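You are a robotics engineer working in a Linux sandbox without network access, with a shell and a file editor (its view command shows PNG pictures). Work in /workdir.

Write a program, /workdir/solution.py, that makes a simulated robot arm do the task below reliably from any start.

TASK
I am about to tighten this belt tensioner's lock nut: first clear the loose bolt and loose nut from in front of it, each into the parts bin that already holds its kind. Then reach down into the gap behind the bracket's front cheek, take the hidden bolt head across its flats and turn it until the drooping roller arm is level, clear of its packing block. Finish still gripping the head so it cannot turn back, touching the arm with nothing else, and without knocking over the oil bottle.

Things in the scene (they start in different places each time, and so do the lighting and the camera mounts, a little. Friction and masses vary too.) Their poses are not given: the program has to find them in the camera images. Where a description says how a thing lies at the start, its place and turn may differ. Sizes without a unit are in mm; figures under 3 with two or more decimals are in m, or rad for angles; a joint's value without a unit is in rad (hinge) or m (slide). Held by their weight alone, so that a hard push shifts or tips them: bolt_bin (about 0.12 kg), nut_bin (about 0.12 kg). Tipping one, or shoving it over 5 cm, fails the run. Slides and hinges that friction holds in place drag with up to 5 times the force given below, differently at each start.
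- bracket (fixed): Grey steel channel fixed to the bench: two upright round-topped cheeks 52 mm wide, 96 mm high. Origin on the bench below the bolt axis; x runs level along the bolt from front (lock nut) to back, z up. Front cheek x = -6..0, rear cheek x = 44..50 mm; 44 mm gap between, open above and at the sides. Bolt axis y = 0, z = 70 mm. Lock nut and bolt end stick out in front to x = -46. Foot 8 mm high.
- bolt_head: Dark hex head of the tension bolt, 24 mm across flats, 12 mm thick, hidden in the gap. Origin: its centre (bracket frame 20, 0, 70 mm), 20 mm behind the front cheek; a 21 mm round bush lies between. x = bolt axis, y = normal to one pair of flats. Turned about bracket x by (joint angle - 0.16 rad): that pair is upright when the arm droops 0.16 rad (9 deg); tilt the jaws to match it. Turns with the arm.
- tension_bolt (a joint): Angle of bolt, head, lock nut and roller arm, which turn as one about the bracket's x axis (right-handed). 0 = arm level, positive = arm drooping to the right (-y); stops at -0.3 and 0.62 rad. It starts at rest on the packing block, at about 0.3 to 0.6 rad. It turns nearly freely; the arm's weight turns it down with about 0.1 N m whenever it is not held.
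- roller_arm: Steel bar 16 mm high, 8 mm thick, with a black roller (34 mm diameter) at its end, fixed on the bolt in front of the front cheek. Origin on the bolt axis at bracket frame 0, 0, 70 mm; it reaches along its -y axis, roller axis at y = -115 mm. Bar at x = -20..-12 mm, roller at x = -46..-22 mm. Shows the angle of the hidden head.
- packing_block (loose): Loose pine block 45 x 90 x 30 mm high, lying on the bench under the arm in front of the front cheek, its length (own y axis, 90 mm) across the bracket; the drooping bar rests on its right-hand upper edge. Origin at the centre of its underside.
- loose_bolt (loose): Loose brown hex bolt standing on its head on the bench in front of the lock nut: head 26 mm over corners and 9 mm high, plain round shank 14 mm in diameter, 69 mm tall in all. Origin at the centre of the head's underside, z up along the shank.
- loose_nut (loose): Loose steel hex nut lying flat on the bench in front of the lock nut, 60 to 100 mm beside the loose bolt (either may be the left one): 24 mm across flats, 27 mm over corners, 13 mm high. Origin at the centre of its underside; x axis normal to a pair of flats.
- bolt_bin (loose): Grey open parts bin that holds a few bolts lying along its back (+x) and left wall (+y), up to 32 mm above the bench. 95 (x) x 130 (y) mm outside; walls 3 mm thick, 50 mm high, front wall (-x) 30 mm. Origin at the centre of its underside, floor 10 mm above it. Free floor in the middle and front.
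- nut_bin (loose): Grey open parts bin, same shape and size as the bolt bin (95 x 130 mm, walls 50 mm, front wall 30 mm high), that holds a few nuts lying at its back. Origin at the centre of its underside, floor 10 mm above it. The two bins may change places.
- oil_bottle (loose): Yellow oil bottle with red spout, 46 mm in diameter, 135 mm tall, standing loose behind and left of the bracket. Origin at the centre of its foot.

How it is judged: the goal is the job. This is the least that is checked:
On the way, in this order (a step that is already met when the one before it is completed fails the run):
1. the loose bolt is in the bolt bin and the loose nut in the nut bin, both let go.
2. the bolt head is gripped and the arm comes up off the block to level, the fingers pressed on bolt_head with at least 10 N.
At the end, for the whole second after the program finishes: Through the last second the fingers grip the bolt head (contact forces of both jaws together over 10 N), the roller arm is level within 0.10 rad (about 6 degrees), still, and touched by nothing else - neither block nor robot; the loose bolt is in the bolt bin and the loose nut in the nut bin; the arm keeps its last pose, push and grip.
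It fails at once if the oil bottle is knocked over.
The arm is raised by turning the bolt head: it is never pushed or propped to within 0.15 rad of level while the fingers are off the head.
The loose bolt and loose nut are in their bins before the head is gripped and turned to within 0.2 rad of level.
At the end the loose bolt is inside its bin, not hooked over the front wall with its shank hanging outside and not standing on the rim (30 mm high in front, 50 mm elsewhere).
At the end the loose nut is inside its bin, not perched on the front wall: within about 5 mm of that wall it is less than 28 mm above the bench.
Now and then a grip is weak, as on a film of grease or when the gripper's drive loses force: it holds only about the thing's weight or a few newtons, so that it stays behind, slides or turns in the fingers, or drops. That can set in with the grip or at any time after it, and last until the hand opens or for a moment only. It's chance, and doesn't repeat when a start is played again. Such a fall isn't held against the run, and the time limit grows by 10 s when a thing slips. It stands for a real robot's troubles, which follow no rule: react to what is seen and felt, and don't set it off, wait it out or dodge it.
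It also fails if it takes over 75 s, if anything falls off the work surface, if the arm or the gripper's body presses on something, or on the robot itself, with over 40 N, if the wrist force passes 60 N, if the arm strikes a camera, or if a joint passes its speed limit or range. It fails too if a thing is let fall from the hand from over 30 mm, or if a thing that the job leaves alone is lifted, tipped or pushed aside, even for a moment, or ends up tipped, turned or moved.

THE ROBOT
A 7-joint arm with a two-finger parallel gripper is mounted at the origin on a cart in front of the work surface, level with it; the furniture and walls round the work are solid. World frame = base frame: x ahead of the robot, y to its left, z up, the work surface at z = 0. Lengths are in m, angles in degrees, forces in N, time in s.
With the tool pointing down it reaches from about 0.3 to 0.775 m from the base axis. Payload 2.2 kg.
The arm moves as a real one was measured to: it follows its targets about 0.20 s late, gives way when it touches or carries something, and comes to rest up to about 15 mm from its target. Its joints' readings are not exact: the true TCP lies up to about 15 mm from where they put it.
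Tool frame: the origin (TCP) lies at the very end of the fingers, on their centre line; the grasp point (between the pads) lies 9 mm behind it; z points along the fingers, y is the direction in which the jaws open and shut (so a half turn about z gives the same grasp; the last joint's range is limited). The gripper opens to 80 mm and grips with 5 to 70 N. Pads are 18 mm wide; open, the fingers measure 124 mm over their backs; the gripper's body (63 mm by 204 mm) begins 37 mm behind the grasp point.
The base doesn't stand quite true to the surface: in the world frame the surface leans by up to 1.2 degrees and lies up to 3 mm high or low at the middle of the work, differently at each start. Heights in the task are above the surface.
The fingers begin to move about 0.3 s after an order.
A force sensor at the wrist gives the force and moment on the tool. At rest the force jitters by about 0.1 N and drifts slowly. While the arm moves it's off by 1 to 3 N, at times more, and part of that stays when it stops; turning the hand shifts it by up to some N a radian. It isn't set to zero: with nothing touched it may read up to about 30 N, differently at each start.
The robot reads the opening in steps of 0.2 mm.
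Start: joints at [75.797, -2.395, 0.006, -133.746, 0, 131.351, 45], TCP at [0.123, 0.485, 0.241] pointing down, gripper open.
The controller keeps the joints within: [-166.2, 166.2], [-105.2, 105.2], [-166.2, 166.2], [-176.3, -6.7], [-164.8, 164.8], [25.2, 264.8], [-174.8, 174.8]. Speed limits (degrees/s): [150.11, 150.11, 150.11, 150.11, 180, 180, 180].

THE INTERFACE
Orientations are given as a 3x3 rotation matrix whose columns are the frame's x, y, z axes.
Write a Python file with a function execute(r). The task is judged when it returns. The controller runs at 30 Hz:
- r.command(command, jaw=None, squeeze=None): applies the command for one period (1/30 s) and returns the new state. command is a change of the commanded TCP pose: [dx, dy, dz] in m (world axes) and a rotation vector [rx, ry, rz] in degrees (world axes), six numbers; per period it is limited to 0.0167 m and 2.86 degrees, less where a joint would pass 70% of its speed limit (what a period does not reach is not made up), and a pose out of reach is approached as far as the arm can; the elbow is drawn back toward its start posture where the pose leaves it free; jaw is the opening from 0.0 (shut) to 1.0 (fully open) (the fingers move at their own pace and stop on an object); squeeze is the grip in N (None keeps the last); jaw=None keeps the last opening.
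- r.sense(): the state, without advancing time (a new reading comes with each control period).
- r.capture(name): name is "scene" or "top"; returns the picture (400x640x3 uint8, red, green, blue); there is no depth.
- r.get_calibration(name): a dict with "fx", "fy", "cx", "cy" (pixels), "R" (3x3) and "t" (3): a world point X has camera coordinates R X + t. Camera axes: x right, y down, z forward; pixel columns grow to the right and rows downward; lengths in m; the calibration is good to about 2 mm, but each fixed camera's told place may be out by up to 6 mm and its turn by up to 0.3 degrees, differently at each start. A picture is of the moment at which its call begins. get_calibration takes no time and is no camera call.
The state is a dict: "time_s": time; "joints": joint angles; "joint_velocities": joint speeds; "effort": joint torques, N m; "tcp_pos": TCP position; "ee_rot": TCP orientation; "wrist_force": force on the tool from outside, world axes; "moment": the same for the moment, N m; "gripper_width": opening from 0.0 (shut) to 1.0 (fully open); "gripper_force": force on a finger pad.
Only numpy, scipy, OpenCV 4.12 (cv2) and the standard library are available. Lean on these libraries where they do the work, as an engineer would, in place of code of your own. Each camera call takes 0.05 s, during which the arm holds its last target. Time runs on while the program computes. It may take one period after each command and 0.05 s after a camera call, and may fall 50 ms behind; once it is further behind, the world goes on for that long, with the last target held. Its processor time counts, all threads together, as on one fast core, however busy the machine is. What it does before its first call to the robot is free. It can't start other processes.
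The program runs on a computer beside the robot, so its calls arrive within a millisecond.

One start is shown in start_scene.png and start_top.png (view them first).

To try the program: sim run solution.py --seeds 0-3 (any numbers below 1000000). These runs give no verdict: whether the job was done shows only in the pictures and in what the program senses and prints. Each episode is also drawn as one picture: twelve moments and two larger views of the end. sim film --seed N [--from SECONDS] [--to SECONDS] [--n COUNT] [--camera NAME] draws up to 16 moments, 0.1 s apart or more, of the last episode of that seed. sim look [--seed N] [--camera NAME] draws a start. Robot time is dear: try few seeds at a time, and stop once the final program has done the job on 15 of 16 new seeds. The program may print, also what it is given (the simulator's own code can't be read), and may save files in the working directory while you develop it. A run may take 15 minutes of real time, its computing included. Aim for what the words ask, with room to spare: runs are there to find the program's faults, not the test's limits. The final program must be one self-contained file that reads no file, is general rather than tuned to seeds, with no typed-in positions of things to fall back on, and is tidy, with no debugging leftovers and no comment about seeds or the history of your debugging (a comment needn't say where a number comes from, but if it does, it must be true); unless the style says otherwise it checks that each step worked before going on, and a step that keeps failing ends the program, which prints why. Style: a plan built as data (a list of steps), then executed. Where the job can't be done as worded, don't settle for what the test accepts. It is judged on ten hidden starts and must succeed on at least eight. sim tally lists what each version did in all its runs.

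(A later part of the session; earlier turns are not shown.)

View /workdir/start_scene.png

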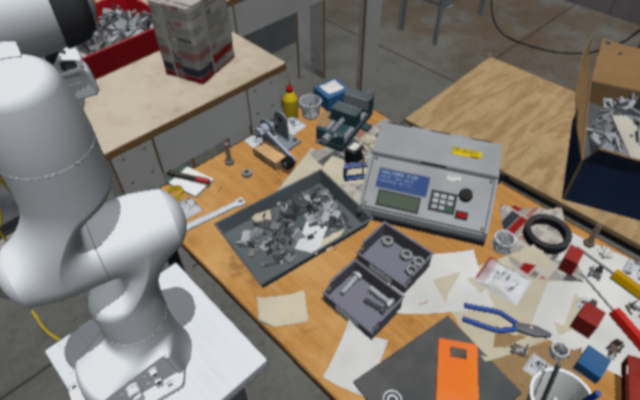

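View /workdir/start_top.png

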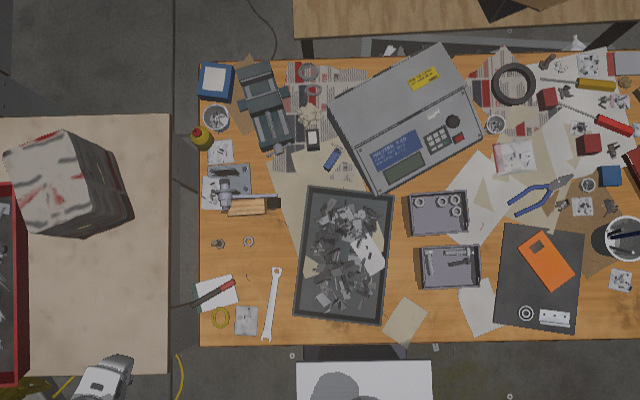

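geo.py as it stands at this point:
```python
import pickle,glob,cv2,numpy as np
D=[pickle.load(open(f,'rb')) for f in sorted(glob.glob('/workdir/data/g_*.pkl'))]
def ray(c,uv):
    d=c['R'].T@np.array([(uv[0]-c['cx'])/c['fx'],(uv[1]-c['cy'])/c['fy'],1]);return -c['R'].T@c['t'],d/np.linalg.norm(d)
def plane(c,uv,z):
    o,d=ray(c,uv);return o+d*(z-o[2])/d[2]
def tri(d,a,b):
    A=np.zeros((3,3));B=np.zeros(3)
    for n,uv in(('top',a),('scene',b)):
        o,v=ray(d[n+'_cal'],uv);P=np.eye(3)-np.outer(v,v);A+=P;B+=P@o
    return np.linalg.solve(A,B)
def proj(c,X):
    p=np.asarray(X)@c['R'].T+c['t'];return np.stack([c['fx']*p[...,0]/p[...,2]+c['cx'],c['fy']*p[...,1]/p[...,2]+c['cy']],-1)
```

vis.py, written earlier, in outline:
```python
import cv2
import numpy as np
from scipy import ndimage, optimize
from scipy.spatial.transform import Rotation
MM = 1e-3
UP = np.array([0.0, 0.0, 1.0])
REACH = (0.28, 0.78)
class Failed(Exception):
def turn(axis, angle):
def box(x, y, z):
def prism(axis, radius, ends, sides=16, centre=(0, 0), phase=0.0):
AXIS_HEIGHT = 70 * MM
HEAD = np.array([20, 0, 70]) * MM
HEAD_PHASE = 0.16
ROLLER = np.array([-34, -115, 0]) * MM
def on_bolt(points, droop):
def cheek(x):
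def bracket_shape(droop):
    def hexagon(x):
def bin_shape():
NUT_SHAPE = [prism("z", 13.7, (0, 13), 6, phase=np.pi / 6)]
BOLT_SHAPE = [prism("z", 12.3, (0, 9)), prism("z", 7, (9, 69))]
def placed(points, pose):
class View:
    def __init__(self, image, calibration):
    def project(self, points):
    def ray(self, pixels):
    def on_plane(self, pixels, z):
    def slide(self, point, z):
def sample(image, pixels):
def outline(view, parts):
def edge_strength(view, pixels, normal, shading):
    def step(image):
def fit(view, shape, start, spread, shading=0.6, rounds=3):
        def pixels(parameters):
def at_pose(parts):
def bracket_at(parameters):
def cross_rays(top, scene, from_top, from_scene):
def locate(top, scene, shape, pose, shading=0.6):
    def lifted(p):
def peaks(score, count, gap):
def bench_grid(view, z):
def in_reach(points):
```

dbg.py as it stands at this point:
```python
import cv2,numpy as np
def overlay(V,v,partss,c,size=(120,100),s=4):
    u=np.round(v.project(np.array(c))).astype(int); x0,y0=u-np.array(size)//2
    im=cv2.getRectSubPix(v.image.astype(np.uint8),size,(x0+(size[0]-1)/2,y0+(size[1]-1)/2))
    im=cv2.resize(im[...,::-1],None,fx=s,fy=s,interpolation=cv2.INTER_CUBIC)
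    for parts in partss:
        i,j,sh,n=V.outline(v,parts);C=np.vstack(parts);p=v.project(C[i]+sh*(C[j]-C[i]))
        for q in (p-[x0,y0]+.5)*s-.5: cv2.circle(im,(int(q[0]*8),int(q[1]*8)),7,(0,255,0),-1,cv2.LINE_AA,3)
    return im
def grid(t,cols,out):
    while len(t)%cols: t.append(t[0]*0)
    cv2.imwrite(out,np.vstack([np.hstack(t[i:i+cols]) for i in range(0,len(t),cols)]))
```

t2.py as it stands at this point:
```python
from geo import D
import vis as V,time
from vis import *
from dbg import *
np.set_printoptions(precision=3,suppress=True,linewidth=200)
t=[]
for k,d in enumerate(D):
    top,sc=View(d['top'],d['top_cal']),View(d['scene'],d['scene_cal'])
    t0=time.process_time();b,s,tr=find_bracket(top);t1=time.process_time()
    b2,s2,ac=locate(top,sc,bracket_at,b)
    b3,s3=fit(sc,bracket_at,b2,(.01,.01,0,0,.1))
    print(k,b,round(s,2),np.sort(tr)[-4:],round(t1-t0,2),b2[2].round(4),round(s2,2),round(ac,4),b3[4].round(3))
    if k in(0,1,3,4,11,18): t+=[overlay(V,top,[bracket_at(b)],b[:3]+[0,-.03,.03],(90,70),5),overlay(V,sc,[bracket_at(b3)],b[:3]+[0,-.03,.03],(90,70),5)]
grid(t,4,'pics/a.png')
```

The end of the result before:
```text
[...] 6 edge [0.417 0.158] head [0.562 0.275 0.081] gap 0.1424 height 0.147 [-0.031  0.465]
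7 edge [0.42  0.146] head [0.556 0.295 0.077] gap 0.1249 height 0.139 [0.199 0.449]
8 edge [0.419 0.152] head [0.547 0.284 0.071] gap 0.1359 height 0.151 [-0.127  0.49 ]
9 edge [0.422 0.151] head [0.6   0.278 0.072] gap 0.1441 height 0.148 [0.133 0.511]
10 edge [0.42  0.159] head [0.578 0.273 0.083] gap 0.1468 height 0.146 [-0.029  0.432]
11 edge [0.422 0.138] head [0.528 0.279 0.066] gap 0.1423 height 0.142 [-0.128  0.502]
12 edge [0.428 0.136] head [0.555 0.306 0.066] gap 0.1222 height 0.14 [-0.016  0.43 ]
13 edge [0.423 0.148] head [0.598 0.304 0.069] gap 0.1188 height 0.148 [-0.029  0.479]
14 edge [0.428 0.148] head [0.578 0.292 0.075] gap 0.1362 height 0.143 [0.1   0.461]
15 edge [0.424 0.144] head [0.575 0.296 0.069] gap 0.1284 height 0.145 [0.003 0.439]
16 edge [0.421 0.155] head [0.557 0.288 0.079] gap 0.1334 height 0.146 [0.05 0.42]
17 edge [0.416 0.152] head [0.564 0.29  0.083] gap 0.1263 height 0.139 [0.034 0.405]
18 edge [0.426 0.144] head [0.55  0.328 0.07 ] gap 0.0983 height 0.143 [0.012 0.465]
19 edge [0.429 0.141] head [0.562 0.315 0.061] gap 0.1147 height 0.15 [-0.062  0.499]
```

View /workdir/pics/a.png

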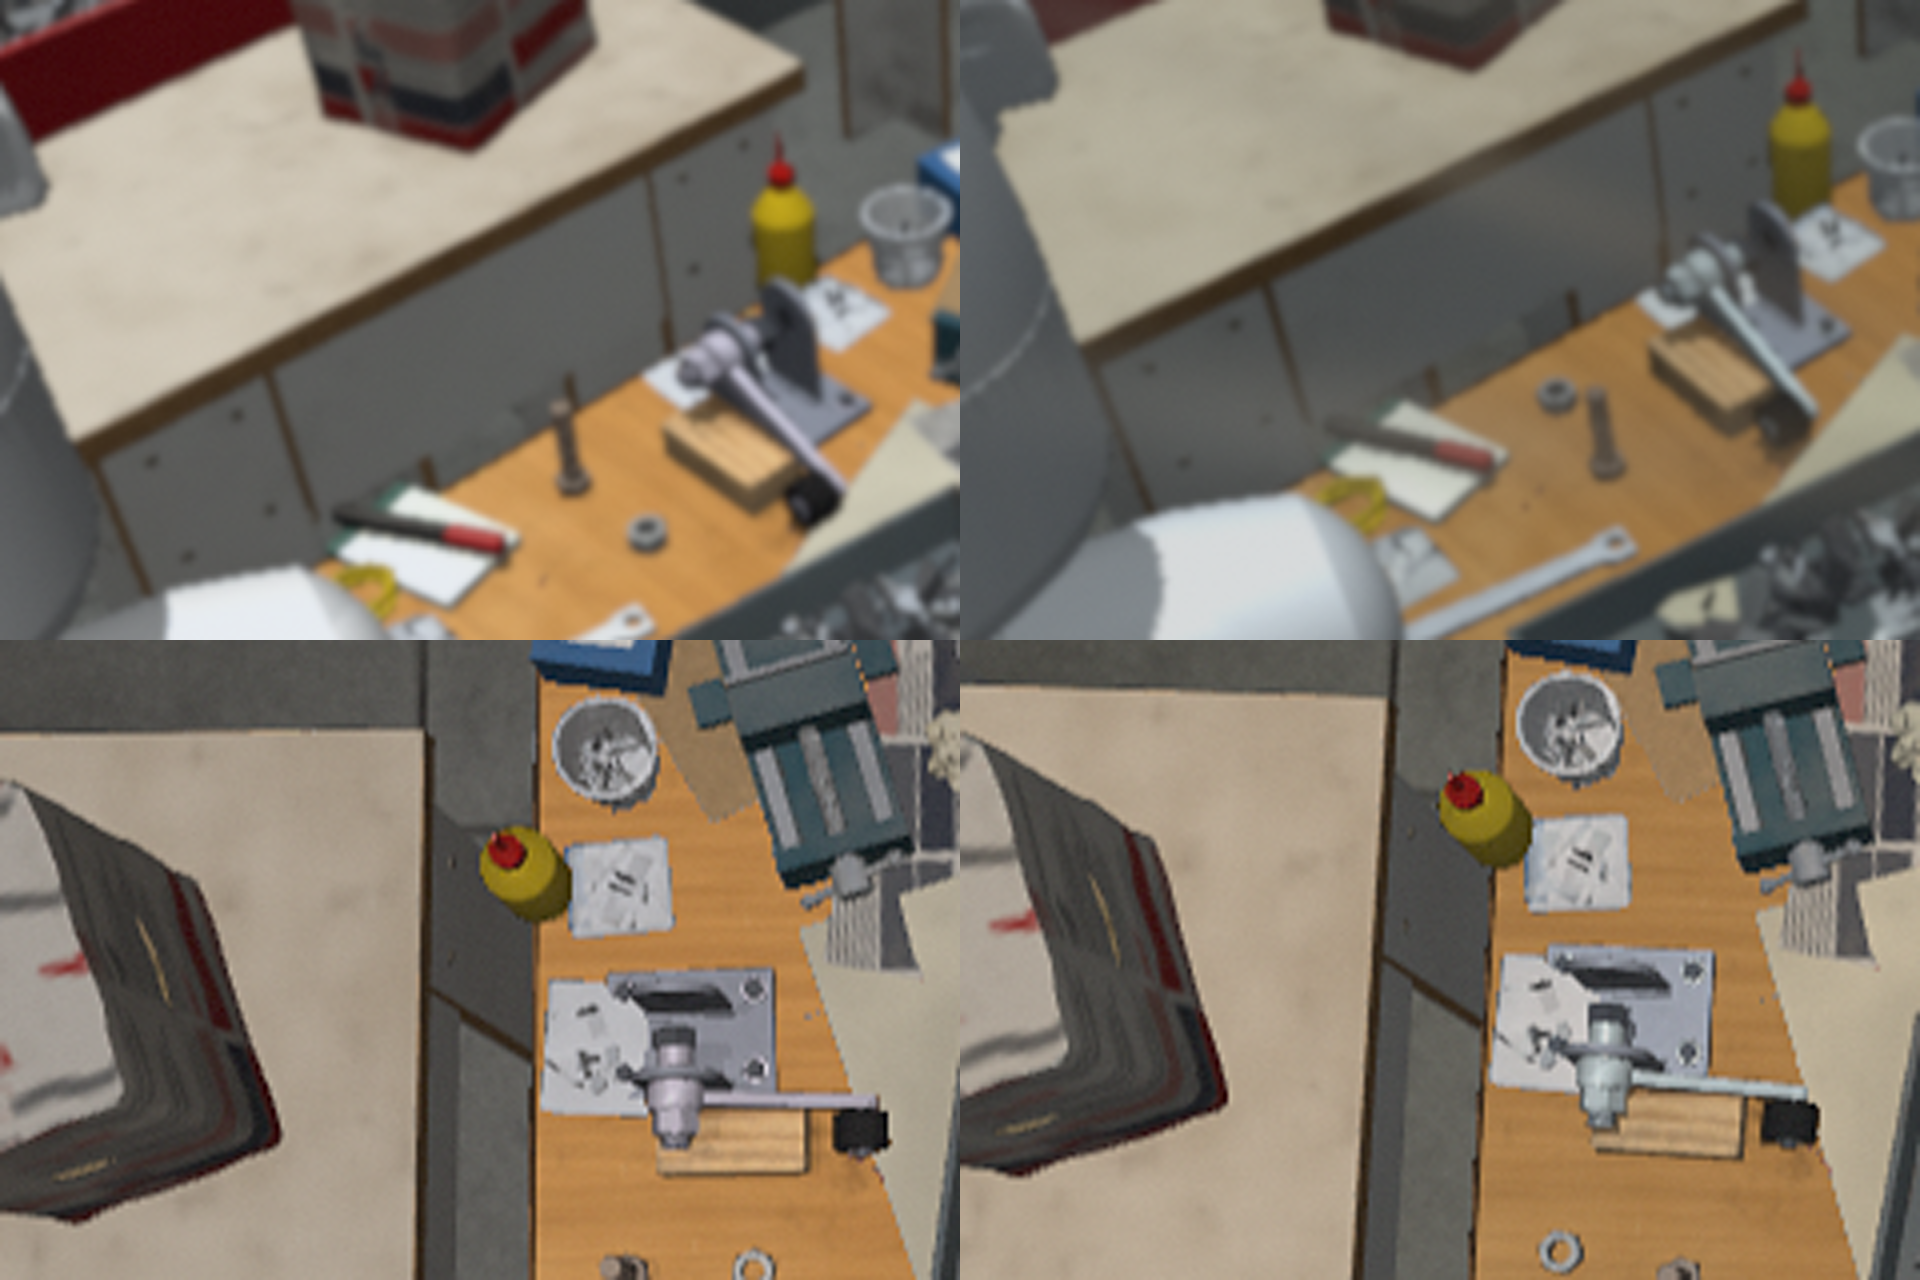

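```bash
cd /workdir; python3 - <<'E'
s=open('vis.py').read()
s=s.replace('MM = 1e-3','cv2.setNumThreads(1)\n\nMM = 1e-3')
s+='''

def plan_view(view, image, pose, z, half_x, half_y, cell=2 * MM):
    """The picture resampled on a level grid about a pose (rows along its x), and the grid's points."""
    x, y = np.meshgrid(np.arange(-half_x, half_x + cell / 2, cell),
                       np.arange(-half_y, half_y + cell / 2, cell), indexing="ij")
    points = placed(np.dstack([x, y, np.full_like(x, z)]), pose)
    return sample(image, view.project(points)), points


def ring_kernel(inner, outer, size=12):
    """Averaging kernel over a ring, radii in cells."""
    radius = np.hypot(*np.mgrid[-size:size + 1, -size:size + 1])
    ring = (np.clip(outer + 0.5 - radius, 0, 1) * np.clip(radius - inner + 0.5, 0, 1)).astype(np.float32)
    return ring / ring.sum()


def find_loose_parts(top, scene, bracket):
    """Poses of the bolt and the nut: two small islands in the wood in front of the bracket."""
    area = np.r_[placed(np.array([-0.14, 0, 0]), bracket), bracket[3]]
    warmth, points = plan_view(top, top.warmth, area, 0.008, 0.09, 0.13)
    wood = np.percentile(warmth, 70)
    cover = np.clip(1 - warmth / wood, 0, 1)
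    core, rim = (cv2.filter2D(cover, -1, ring_kernel(*r)) for r in ((-1, 2), (4, 5.5)))
    around = cv2.filter2D((cover > 0.3).astype(np.float32), -1, ring_kernel(9, 11))
    found = {}
    for name, shape, score in (("bolt", BOLT_SHAPE, np.minimum(core, rim) - 3 * around),
                               ("nut", NUT_SHAPE, rim - core - 3 * around)):
        column, row = peaks(score + 9, 1, 5)[0].astype(int)
        start = (*points[row, column, :2], bracket[2], 0)
        pose, quality = max((fit(top, at_pose(shape), np.add(start, (0, 0, 0, yaw)),
                                 (0.005, 0.005, 0, 0.3 * (name == "nut")), shading=0)
                             for yaw in (-0.35, 0, 0.35)), key=lambda t: t[1])
        found[name] = pose,quality,score[row,column],locate(top,scene,at_pose(shape),pose,0)
    return found


def ring_score(top, pose):
    """How much the contents of a bin look like nuts lying flat."""
    light, _ = plan_view(top, top.light, pose, 0.022, 0.044, 0.061)
    template = ring_kernel(4, 6, 7)
    match = cv2.matchTemplate(light, template, cv2.TM_CCOEFF_NORMED)
    return np.mean([match[int(row), int(column)] for column, row in peaks(match, 3, 9)])


def find_bins(top, scene):
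    """Poses of the two bins: rectangles of their size, told apart by what lies in them."""
    tries = []
    for yaw in np.linspace(-0.24, 0.24, 5):
        area = (np.mean(REACH), 0, 0, yaw)
        warmth, points = plan_view(top, top.warmth, area, 0.035, 0.3, 0.6, 3 * MM)
        light, _ = plan_view(top, top.light, area, 0.035, 0.3, 0.6, 3 * MM)
        sides = []
        for axis, half, length in ((0, 16, (3, 39)), (1, 22, (27, 3))):
            for sign in (1, -1):
                def step(image):
                    return np.roll(image, -sign * (half + 2), axis) - np.roll(image, -sign * (half - 1), axis)
                edge = np.tanh(np.maximum(step(warmth) / 0.15, step(light) / 0.4))
                sides.append(ndimage.uniform_filter(edge, length))
        score = (np.min(sides, 0) + np.mean(sides, 0)) * in_reach(points)
        tries += [(score[row, column], (*points[row, column, :2], 0, yaw))
                  for column, row in peaks(score, 3, 15).astype(int)]
    bins = []
    for sc, start in sorted(tries, reverse=True):
        if len(bins) < 3 and all(np.hypot(*(b[0][:2] - start[:2])) > 0.08 for b in bins):
            pose, quality = fit(top, at_pose(bin_shape()), start, (0.008, 0.008, 0, 0.1))
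            bins.append((pose,quality,sc,ring_score(top,pose),locate(top,scene,at_pose(bin_shape()),pose)))
    return bins
'''
open('vis.py','w').write(s)
E
cat > t2.py <<'E'
from geo import D
import vis as V,time
from vis import *
from dbg import *
np.set_printoptions(precision=3,suppress=True,linewidth=200)
t=[];A=[[],[]]
for k,d in enumerate(D):
    top,sc=View(d['top'],d['top_cal']),View(d['scene'],d['scene_cal'])
    t0=time.process_time();b,s,tr=find_bracket(top)
    b2,s2,ac=locate(top,sc,bracket_at,b)
    f=find_loose_parts(top,sc,b2); B=find_bins(top,sc);t1=time.process_time()
    print(k,b2,round(ac,4),round(t1-t0,2))
    for n,(p,q,s,l) in f.items(): print('   ',n,l[0],np.array([q,s,l[1],l[2]]),'rel',turn('z',-b[3])@(l[0][:3]-b2[:3]))
    for p,q,s,rs,l in B: print('    bin',l[0],np.array([q,s,rs,l[1],l[2]]))
    B=sorted(B[:2],key=lambda b:b[3])
    for i in(0,1): A[i].append(plan_view(top,top.image,B[i][0],.015,.06,.075,.00025)[0])
    if k in(0,1,3,4,11):
        S=[at_pose(BOLT_SHAPE)(f['bolt'][3][0]),at_pose(NUT_SHAPE)(f['nut'][3][0])];c=(f['bolt'][0][:3]+f['nut'][0][:3])/2
        S2=[at_pose(bin_shape())(x[4][0]) for x in B];c2=(B[0][0][:3]+B[1][0][:3])/2
        t+=[overlay(V,top,S,c,(60,50),7),overlay(V,sc,S,c+[0,0,.02],(60,50),7),overlay(V,top,S2,c2,(140,116),3),overlay(V,sc,S2,c2,(140,116),3)]
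t=[x[:348] for x in t]
grid(t,4,'pics/a.png')
im=[np.mean(a,0)[::-1,::-1,::-1].astype(np.uint8).copy() for a in A]
for i in im:
    for x in range(-40,41,20):
        for y in range(-60,61,20): cv2.circle(i,(300-4*y,240-4*x),3 if x or y else 6,(0,0,255),-1)
cv2.imwrite('pics/b.png',np.hstack(im))
E
OMP_NUM_THREADS=1 python3 t2.py
```

View /workdir/pics/a.png

View /workdir/pics/b.png

```text
0 [ 0.541  0.322 -0.     0.114  0.433] 0.0088 1.72
    bolt [0.403 0.347 0.005 0.35 ] [0.536 0.65  0.26  0.007] rel [-0.134  0.04   0.005]
    nut [ 0.427  0.264  0.001 -0.032] [0.912 0.886 0.742 0.009] rel [-0.119 -0.045  0.001]
    bin [ 0.499 -0.194  0.002  0.037] [0.983 1.607 0.647 0.767 0.009]
    bin [ 0.363 -0.219  0.004 -0.023] [0.96  1.562 0.352 0.771 0.011]
    bin [ 0.422 -0.664 -0.033  0.223] [ 0.378  0.953  0.285  0.163 -0.022]
1 [ 0.531  0.286  0.007 -0.143  0.493] -0.0033 1.86
    bolt [0.392 0.267 0.008 0.35 ] [ 0.551  0.678  0.369 -0.004] rel [-0.135 -0.039  0.   ]
    nut [ 0.421  0.344  0.008 -0.023] [ 0.907  0.928  0.586 -0.004] rel [-0.117  0.042  0.   ]
    bin [ 0.502 -0.207 -0.    -0.026] [ 0.981  1.594  0.646  0.73  -0.003]
    bin [ 0.364 -0.215  0.    -0.071] [ 0.931  1.523  0.314  0.704 -0.003]
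    bin [ 0.501 -0.012  0.009 -0.139] [ 0.52   0.904  0.326  0.427 -0.018]
2 [0.553 0.298 0.001 0.112 0.411] -0.0035 1.81
    bolt [0.435 0.245 0.    0.35 ] [ 0.561  0.699  0.465 -0.004] rel [-0.123 -0.04  -0.001]
    nut [ 0.417  0.319  0.    -0.269] [ 0.904  0.895  0.703 -0.003] rel [-0.133  0.035 -0.   ]
    bin [ 0.369 -0.219  0.002  0.006] [ 0.938  1.624  0.412  0.712 -0.004]
    bin [ 0.491 -0.218  0.002  0.067] [ 0.933  1.433  0.295  0.632 -0.005]
    bin [ 0.496 -0.017  0.009 -0.124] [ 0.529  0.905  0.335  0.498 -0.02 ]
3 [ 0.551  0.322  0.002 -0.029  0.476] -0.0082 1.77
    bolt [0.429 0.281 0.001 0.   ] [ 0.542  0.686  0.475 -0.009] rel [-0.121 -0.044 -0.001]
    nut [ 0.43   0.364  0.003 -0.251] [ 0.891  0.882  0.601 -0.008] rel [-0.122  0.039  0.001]
    bin [ 0.516 -0.203 -0.002 -0.004] [ 0.923  1.694  0.312  0.721 -0.009]
    bin [ 0.376 -0.224 -0.002  0.059] [ 1.033  1.553  0.522  0.752 -0.009]
    bin [ 0.5   -0.01   0.029 -0.141] [0.556 0.968 0.34  0.334 0.009]
4 [0.532 0.29  0.003 0.017 0.426] 0.0018 1.77
    bolt [0.418 0.327 0.009 0.35 ] [ 0.549  0.638  0.344 -0.001] rel [-0.113  0.039  0.006]
    nut [0.418 0.253 0.004 0.404] [ 0.909  0.898  0.728 -0.   ] rel [-0.115 -0.036  0.001]
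    bin [ 0.362 -0.218 -0.001 -0.052] [0.975 1.551 0.295 0.833 0.002]
    bin [ 0.494 -0.216 -0.001  0.04 ] [0.902 1.482 0.558 0.744 0.003]
    bin [ 0.55   0.308 -0.013  0.031] [ 0.657  1.02   0.309  0.323 -0.017]
5 [0.56  0.288 0.007 0.023 0.455] -0.0005 1.2
    bolt [ 0.437  0.329  0.007 -0.35 ] [ 0.562  0.683  0.346 -0.001] rel [-0.122  0.044  0.   ]
    nut [ 0.442  0.252  0.006 -0.243] [ 0.923  0.934  0.717 -0.001] rel [-0.119 -0.033 -0.001]
    bin [ 0.367 -0.21   0.008 -0.012] [0.989 1.74  0.546 0.786 0.004]
    bin [ 0.505 -0.227  0.009  0.062] [0.914 1.459 0.352 0.731 0.003]
    bin [ 0.492 -0.009  0.012 -0.144] [ 0.586  0.868  0.325  0.458 -0.014]
6 [ 0.542  0.275  0.011 -0.031  0.465] -0.0015 1.02
    bolt [0.41  0.312 0.003 0.35 ] [ 0.518  0.617  0.375 -0.   ] rel [-0.133  0.033 -0.008]
    nut [0.425 0.241 0.016 0.27 ] [ 0.898  0.933  0.713 -0.002] rel [-0.116 -0.038  0.005]
    bin [ 0.377 -0.212  0.019  0.02 ] [ 0.823  1.529  0.569  0.694 -0.   ]
    bin [ 0.496 -0.21   0.015 -0.059] [ 0.899  1.427  0.318  0.634 -0.003]
    bin [ 0.499 -0.014  0.021 -0.135] [ 0.531  0.802  0.334  0.464 -0.018]
7 [0.536 0.291 0.007 0.199 0.449] 0.0043 0.94
    bolt [0.407 0.3   0.003 0.35 ] [0.569 0.647 0.428 0.005] rel [-0.125  0.035 -0.003]
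    nut [ 0.415  0.23   0.008 -0.284] [0.924 0.862 0.69  0.005] rel [-0.131 -0.036  0.001]
    bin [ 0.386 -0.231  0.013 -0.064] [1.038 1.458 0.303 0.714 0.005]
    bin [ 0.512 -0.244  0.009 -0.054] [0.727 1.217 0.503 0.548 0.001]
    bin [ 0.556  0.303  0.019 -0.108] [ 0.571  0.949  0.291  0.285 -0.002]
8 [ 0.527  0.286  0.001 -0.127  0.49 ] -0.0024 1.04
    bolt [0.406 0.334 0.009 0.   ] [ 0.513  0.704  0.244 -0.005] rel [-0.126  0.032  0.008]
    nut [ 0.396  0.26   0.003 -0.23 ] [ 0.916  0.947  0.685 -0.004] rel [-0.126 -0.043  0.002]
    bin [ 0.394 -0.217 -0.006 -0.063] [ 1.013  1.607  0.322  0.882 -0.006]
    bin [ 0.525 -0.249 -0.005  0.005] [ 0.935  1.524  0.62   0.677 -0.006]
    bin [ 0.498 -0.012  0.024 -0.126] [0.563 0.892 0.332 0.333 0.008]
9 [0.58  0.276 0.002 0.133 0.511] -0.0096 1.07
    bolt [0.467 0.227 0.001 0.   ] [ 0.585  0.686  0.495 -0.008] rel [-0.119 -0.034 -0.001]
    nut [ 0.45   0.297  0.001 -0.004] [ 0.924  0.951  0.744 -0.009] rel [-0.126  0.038 -0.001]
    bin [ 0.37  -0.207  0.003  0.042] [ 0.96   1.498  0.309  0.805 -0.006]
    bin [ 0.514 -0.198  0.002  0.06 ] [ 0.953  1.442  0.526  0.74  -0.007]
    bin [ 0.504 -0.008  0.02  -0.135] [ 0.564  0.901  0.343  0.35  -0.005]
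10 [ 0.558  0.274  0.013 -0.029  0.432] 0.0017 0.82
    bolt [0.437 0.241 0.013 0.   ] [0.51  0.621 0.455 0.001] rel [-0.12  -0.037  0.   ]
    nut [ 0.444  0.32   0.014 -0.044] [0.883 0.885 0.664 0.001] rel [-0.116  0.043  0.002]
    bin [ 0.379 -0.204  0.008 -0.042] [0.816 1.509 0.523 0.722 0.   ]
    bin [ 0.511 -0.201  0.009  0.052] [0.858 1.499 0.33  0.571 0.002]
    bin [ 0.425 -0.64   0.01   0.264] [ 0.358  0.887  0.299  0.158 -0.008]
11 [ 0.508  0.282 -0.004 -0.128  0.502] 0.0007 1.51
    bolt [ 0.373  0.251 -0.006  0.   ] [0.551 0.677 0.474 0.002] rel [-0.13  -0.048 -0.002]
    nut [ 0.39   0.333 -0.008  0.015] [0.887 0.882 0.727 0.001] rel [-0.123  0.036 -0.004]
    bin [ 0.484 -0.214  0.002  0.014] [ 1.047  1.619  0.71   0.682 -0.001]
    bin [ 0.357 -0.211  0.    -0.042] [1.027 1.522 0.303 0.725 0.001]
    bin [ 0.489 -0.012  0.005 -0.13 ] [ 0.534  0.919  0.339  0.486 -0.014]
12 [ 0.535  0.306 -0.004 -0.016  0.43 ] 0.0041 1.09
    bolt [ 0.404  0.267 -0.011 -0.35 ] [0.539 0.694 0.386 0.004] rel [-0.13  -0.042 -0.007]
    nut [ 0.418  0.34  -0.009 -0.243] [0.916 0.933 0.626 0.004] rel [-0.118  0.032 -0.005]
    bin [ 0.373 -0.226 -0.002  0.064] [1.062 1.519 0.576 0.947 0.005]
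    bin [ 0.515 -0.202  0.002  0.064] [1.054 1.484 0.298 0.791 0.005]
    bin [ 0.551  0.311  0.009 -0.038] [0.549 0.974 0.338 0.28  0.005]
13 [ 0.578  0.305 -0.001 -0.029  0.479] -0.0024 1.32
    bolt [0.449 0.27  0.002 0.35 ] [ 0.528  0.636  0.476 -0.003] rel [-0.128 -0.039  0.002]
    nut [0.462 0.343 0.    0.023] [ 0.893  0.938  0.75  -0.003] rel [-0.117  0.034  0.001]
    bin [ 0.392 -0.216 -0.003  0.025] [ 0.781  1.569  0.321  0.87  -0.004]
    bin [ 0.526 -0.214  0.     0.072] [ 0.78   1.398  0.588  0.696 -0.003]
    bin [0.591 0.263 0.02  0.142] [0.306 0.848 0.31  0.301 0.002]
14 [0.558 0.29  0.005 0.1   0.461] 0.0011 1.04
    bolt [0.444 0.235 0.002 0.35 ] [0.574 0.665 0.461 0.   ] rel [-0.119 -0.043 -0.002]
    nut [0.432 0.318 0.003 0.443] [0.91  0.893 0.664 0.001] rel [-0.123  0.041 -0.002]
    bin [ 0.373 -0.217  0.006 -0.092] [0.918 1.519 0.532 0.629 0.   ]
    bin [ 0.497 -0.212  0.007  0.06 ] [ 0.971  1.511  0.348  0.562 -0.001]
    bin [ 0.495 -0.006  0.011 -0.124] [ 0.515  0.901  0.331  0.406 -0.014]
15 [ 0.555  0.296 -0.001  0.003  0.439] 0.0068 1.65
    bolt [0.438 0.249 0.    0.   ] [0.522 0.601 0.502 0.005] rel [-0.117 -0.047  0.001]
    nut [0.44  0.34  0.003 0.338] [0.892 0.883 0.738 0.006] rel [-0.115  0.045  0.004]
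    bin [ 0.388 -0.22  -0.012  0.033] [0.884 1.484 0.496 0.85  0.003]
    bin [ 0.519 -0.219 -0.012  0.06 ] [0.826 1.2   0.305 0.647 0.001]
    bin [ 0.56   0.312 -0.005 -0.08 ] [0.578 1.064 0.286 0.353 0.003]
16 [0.537 0.287 0.009 0.05  0.42 ] 0.0041 1.56
    bolt [0.423 0.243 0.009 0.   ] [0.473 0.576 0.478 0.004] rel [-0.116 -0.038 -0.   ]
    nut [0.401 0.314 0.01  0.383] [0.874 0.836 0.714 0.004] rel [-0.135  0.034  0.001]
    bin [ 0.502 -0.208  0.007 -0.013] [0.872 1.554 0.306 0.709 0.005]
    bin [ 0.362 -0.218  0.005  0.051] [0.857 1.538 0.537 0.792 0.006]
    bin [ 0.555  0.308  0.009 -0.059] [0.616 0.906 0.31  0.307 0.002]
17 [0.544 0.289 0.013 0.034 0.405] 0.0011 1.7
    bolt [0.424 0.25  0.016 0.35 ] [0.575 0.678 0.446 0.001] rel [-0.121 -0.035  0.003]
    nut [0.425 0.318 0.014 0.009] [0.917 0.917 0.729 0.002] rel [-0.118  0.033  0.001]
    bin [ 0.353 -0.223  0.023 -0.018] [ 0.939  1.566  0.346  0.755 -0.   ]
    bin [ 0.486 -0.219  0.019 -0.028] [ 0.98   1.531  0.617  0.71  -0.001]
    bin [0.56  0.304 0.009 0.024] [0.797 1.222 0.31  0.338 0.   ]
18 [0.53  0.328 0.    0.012 0.465] 0.0063 0.94
    bolt [ 0.396  0.361  0.003 -0.35 ] [0.54  0.6   0.158 0.007] rel [-0.133  0.035  0.002]
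    nut [ 0.414  0.291 -0.002 -0.563] [0.9   0.934 0.696 0.005] rel [-0.116 -0.035 -0.002]
    bin [ 0.394 -0.219 -0.009 -0.073] [1.037 1.554 0.468 0.739 0.005]
    bin [ 0.528 -0.24  -0.005  0.017] [0.843 1.532 0.311 0.62  0.006]
    bin [ 0.498 -0.006  0.003 -0.134] [ 0.527  0.915  0.332  0.44  -0.008]
19 [ 0.542  0.316 -0.009 -0.062  0.499] -0.0053 1.09
    bolt [ 0.428  0.367 -0.008 -0.35 ] [ 0.496  0.614  0.159 -0.009] rel [-0.116  0.044  0.002]
    nut [ 0.416  0.286 -0.012 -0.454] [ 0.884  0.913  0.744 -0.007] rel [-0.123 -0.038 -0.003]
    bin [ 0.516 -0.237 -0.016  0.006] [ 0.833  1.615  0.581  0.769 -0.005]
    bin [ 0.382 -0.222 -0.016 -0.07 ] [ 0.985  1.598  0.324  0.881 -0.005]
    bin [ 0.502 -0.005 -0.007 -0.128] [ 0.515  0.888  0.336  0.491 -0.019]
```

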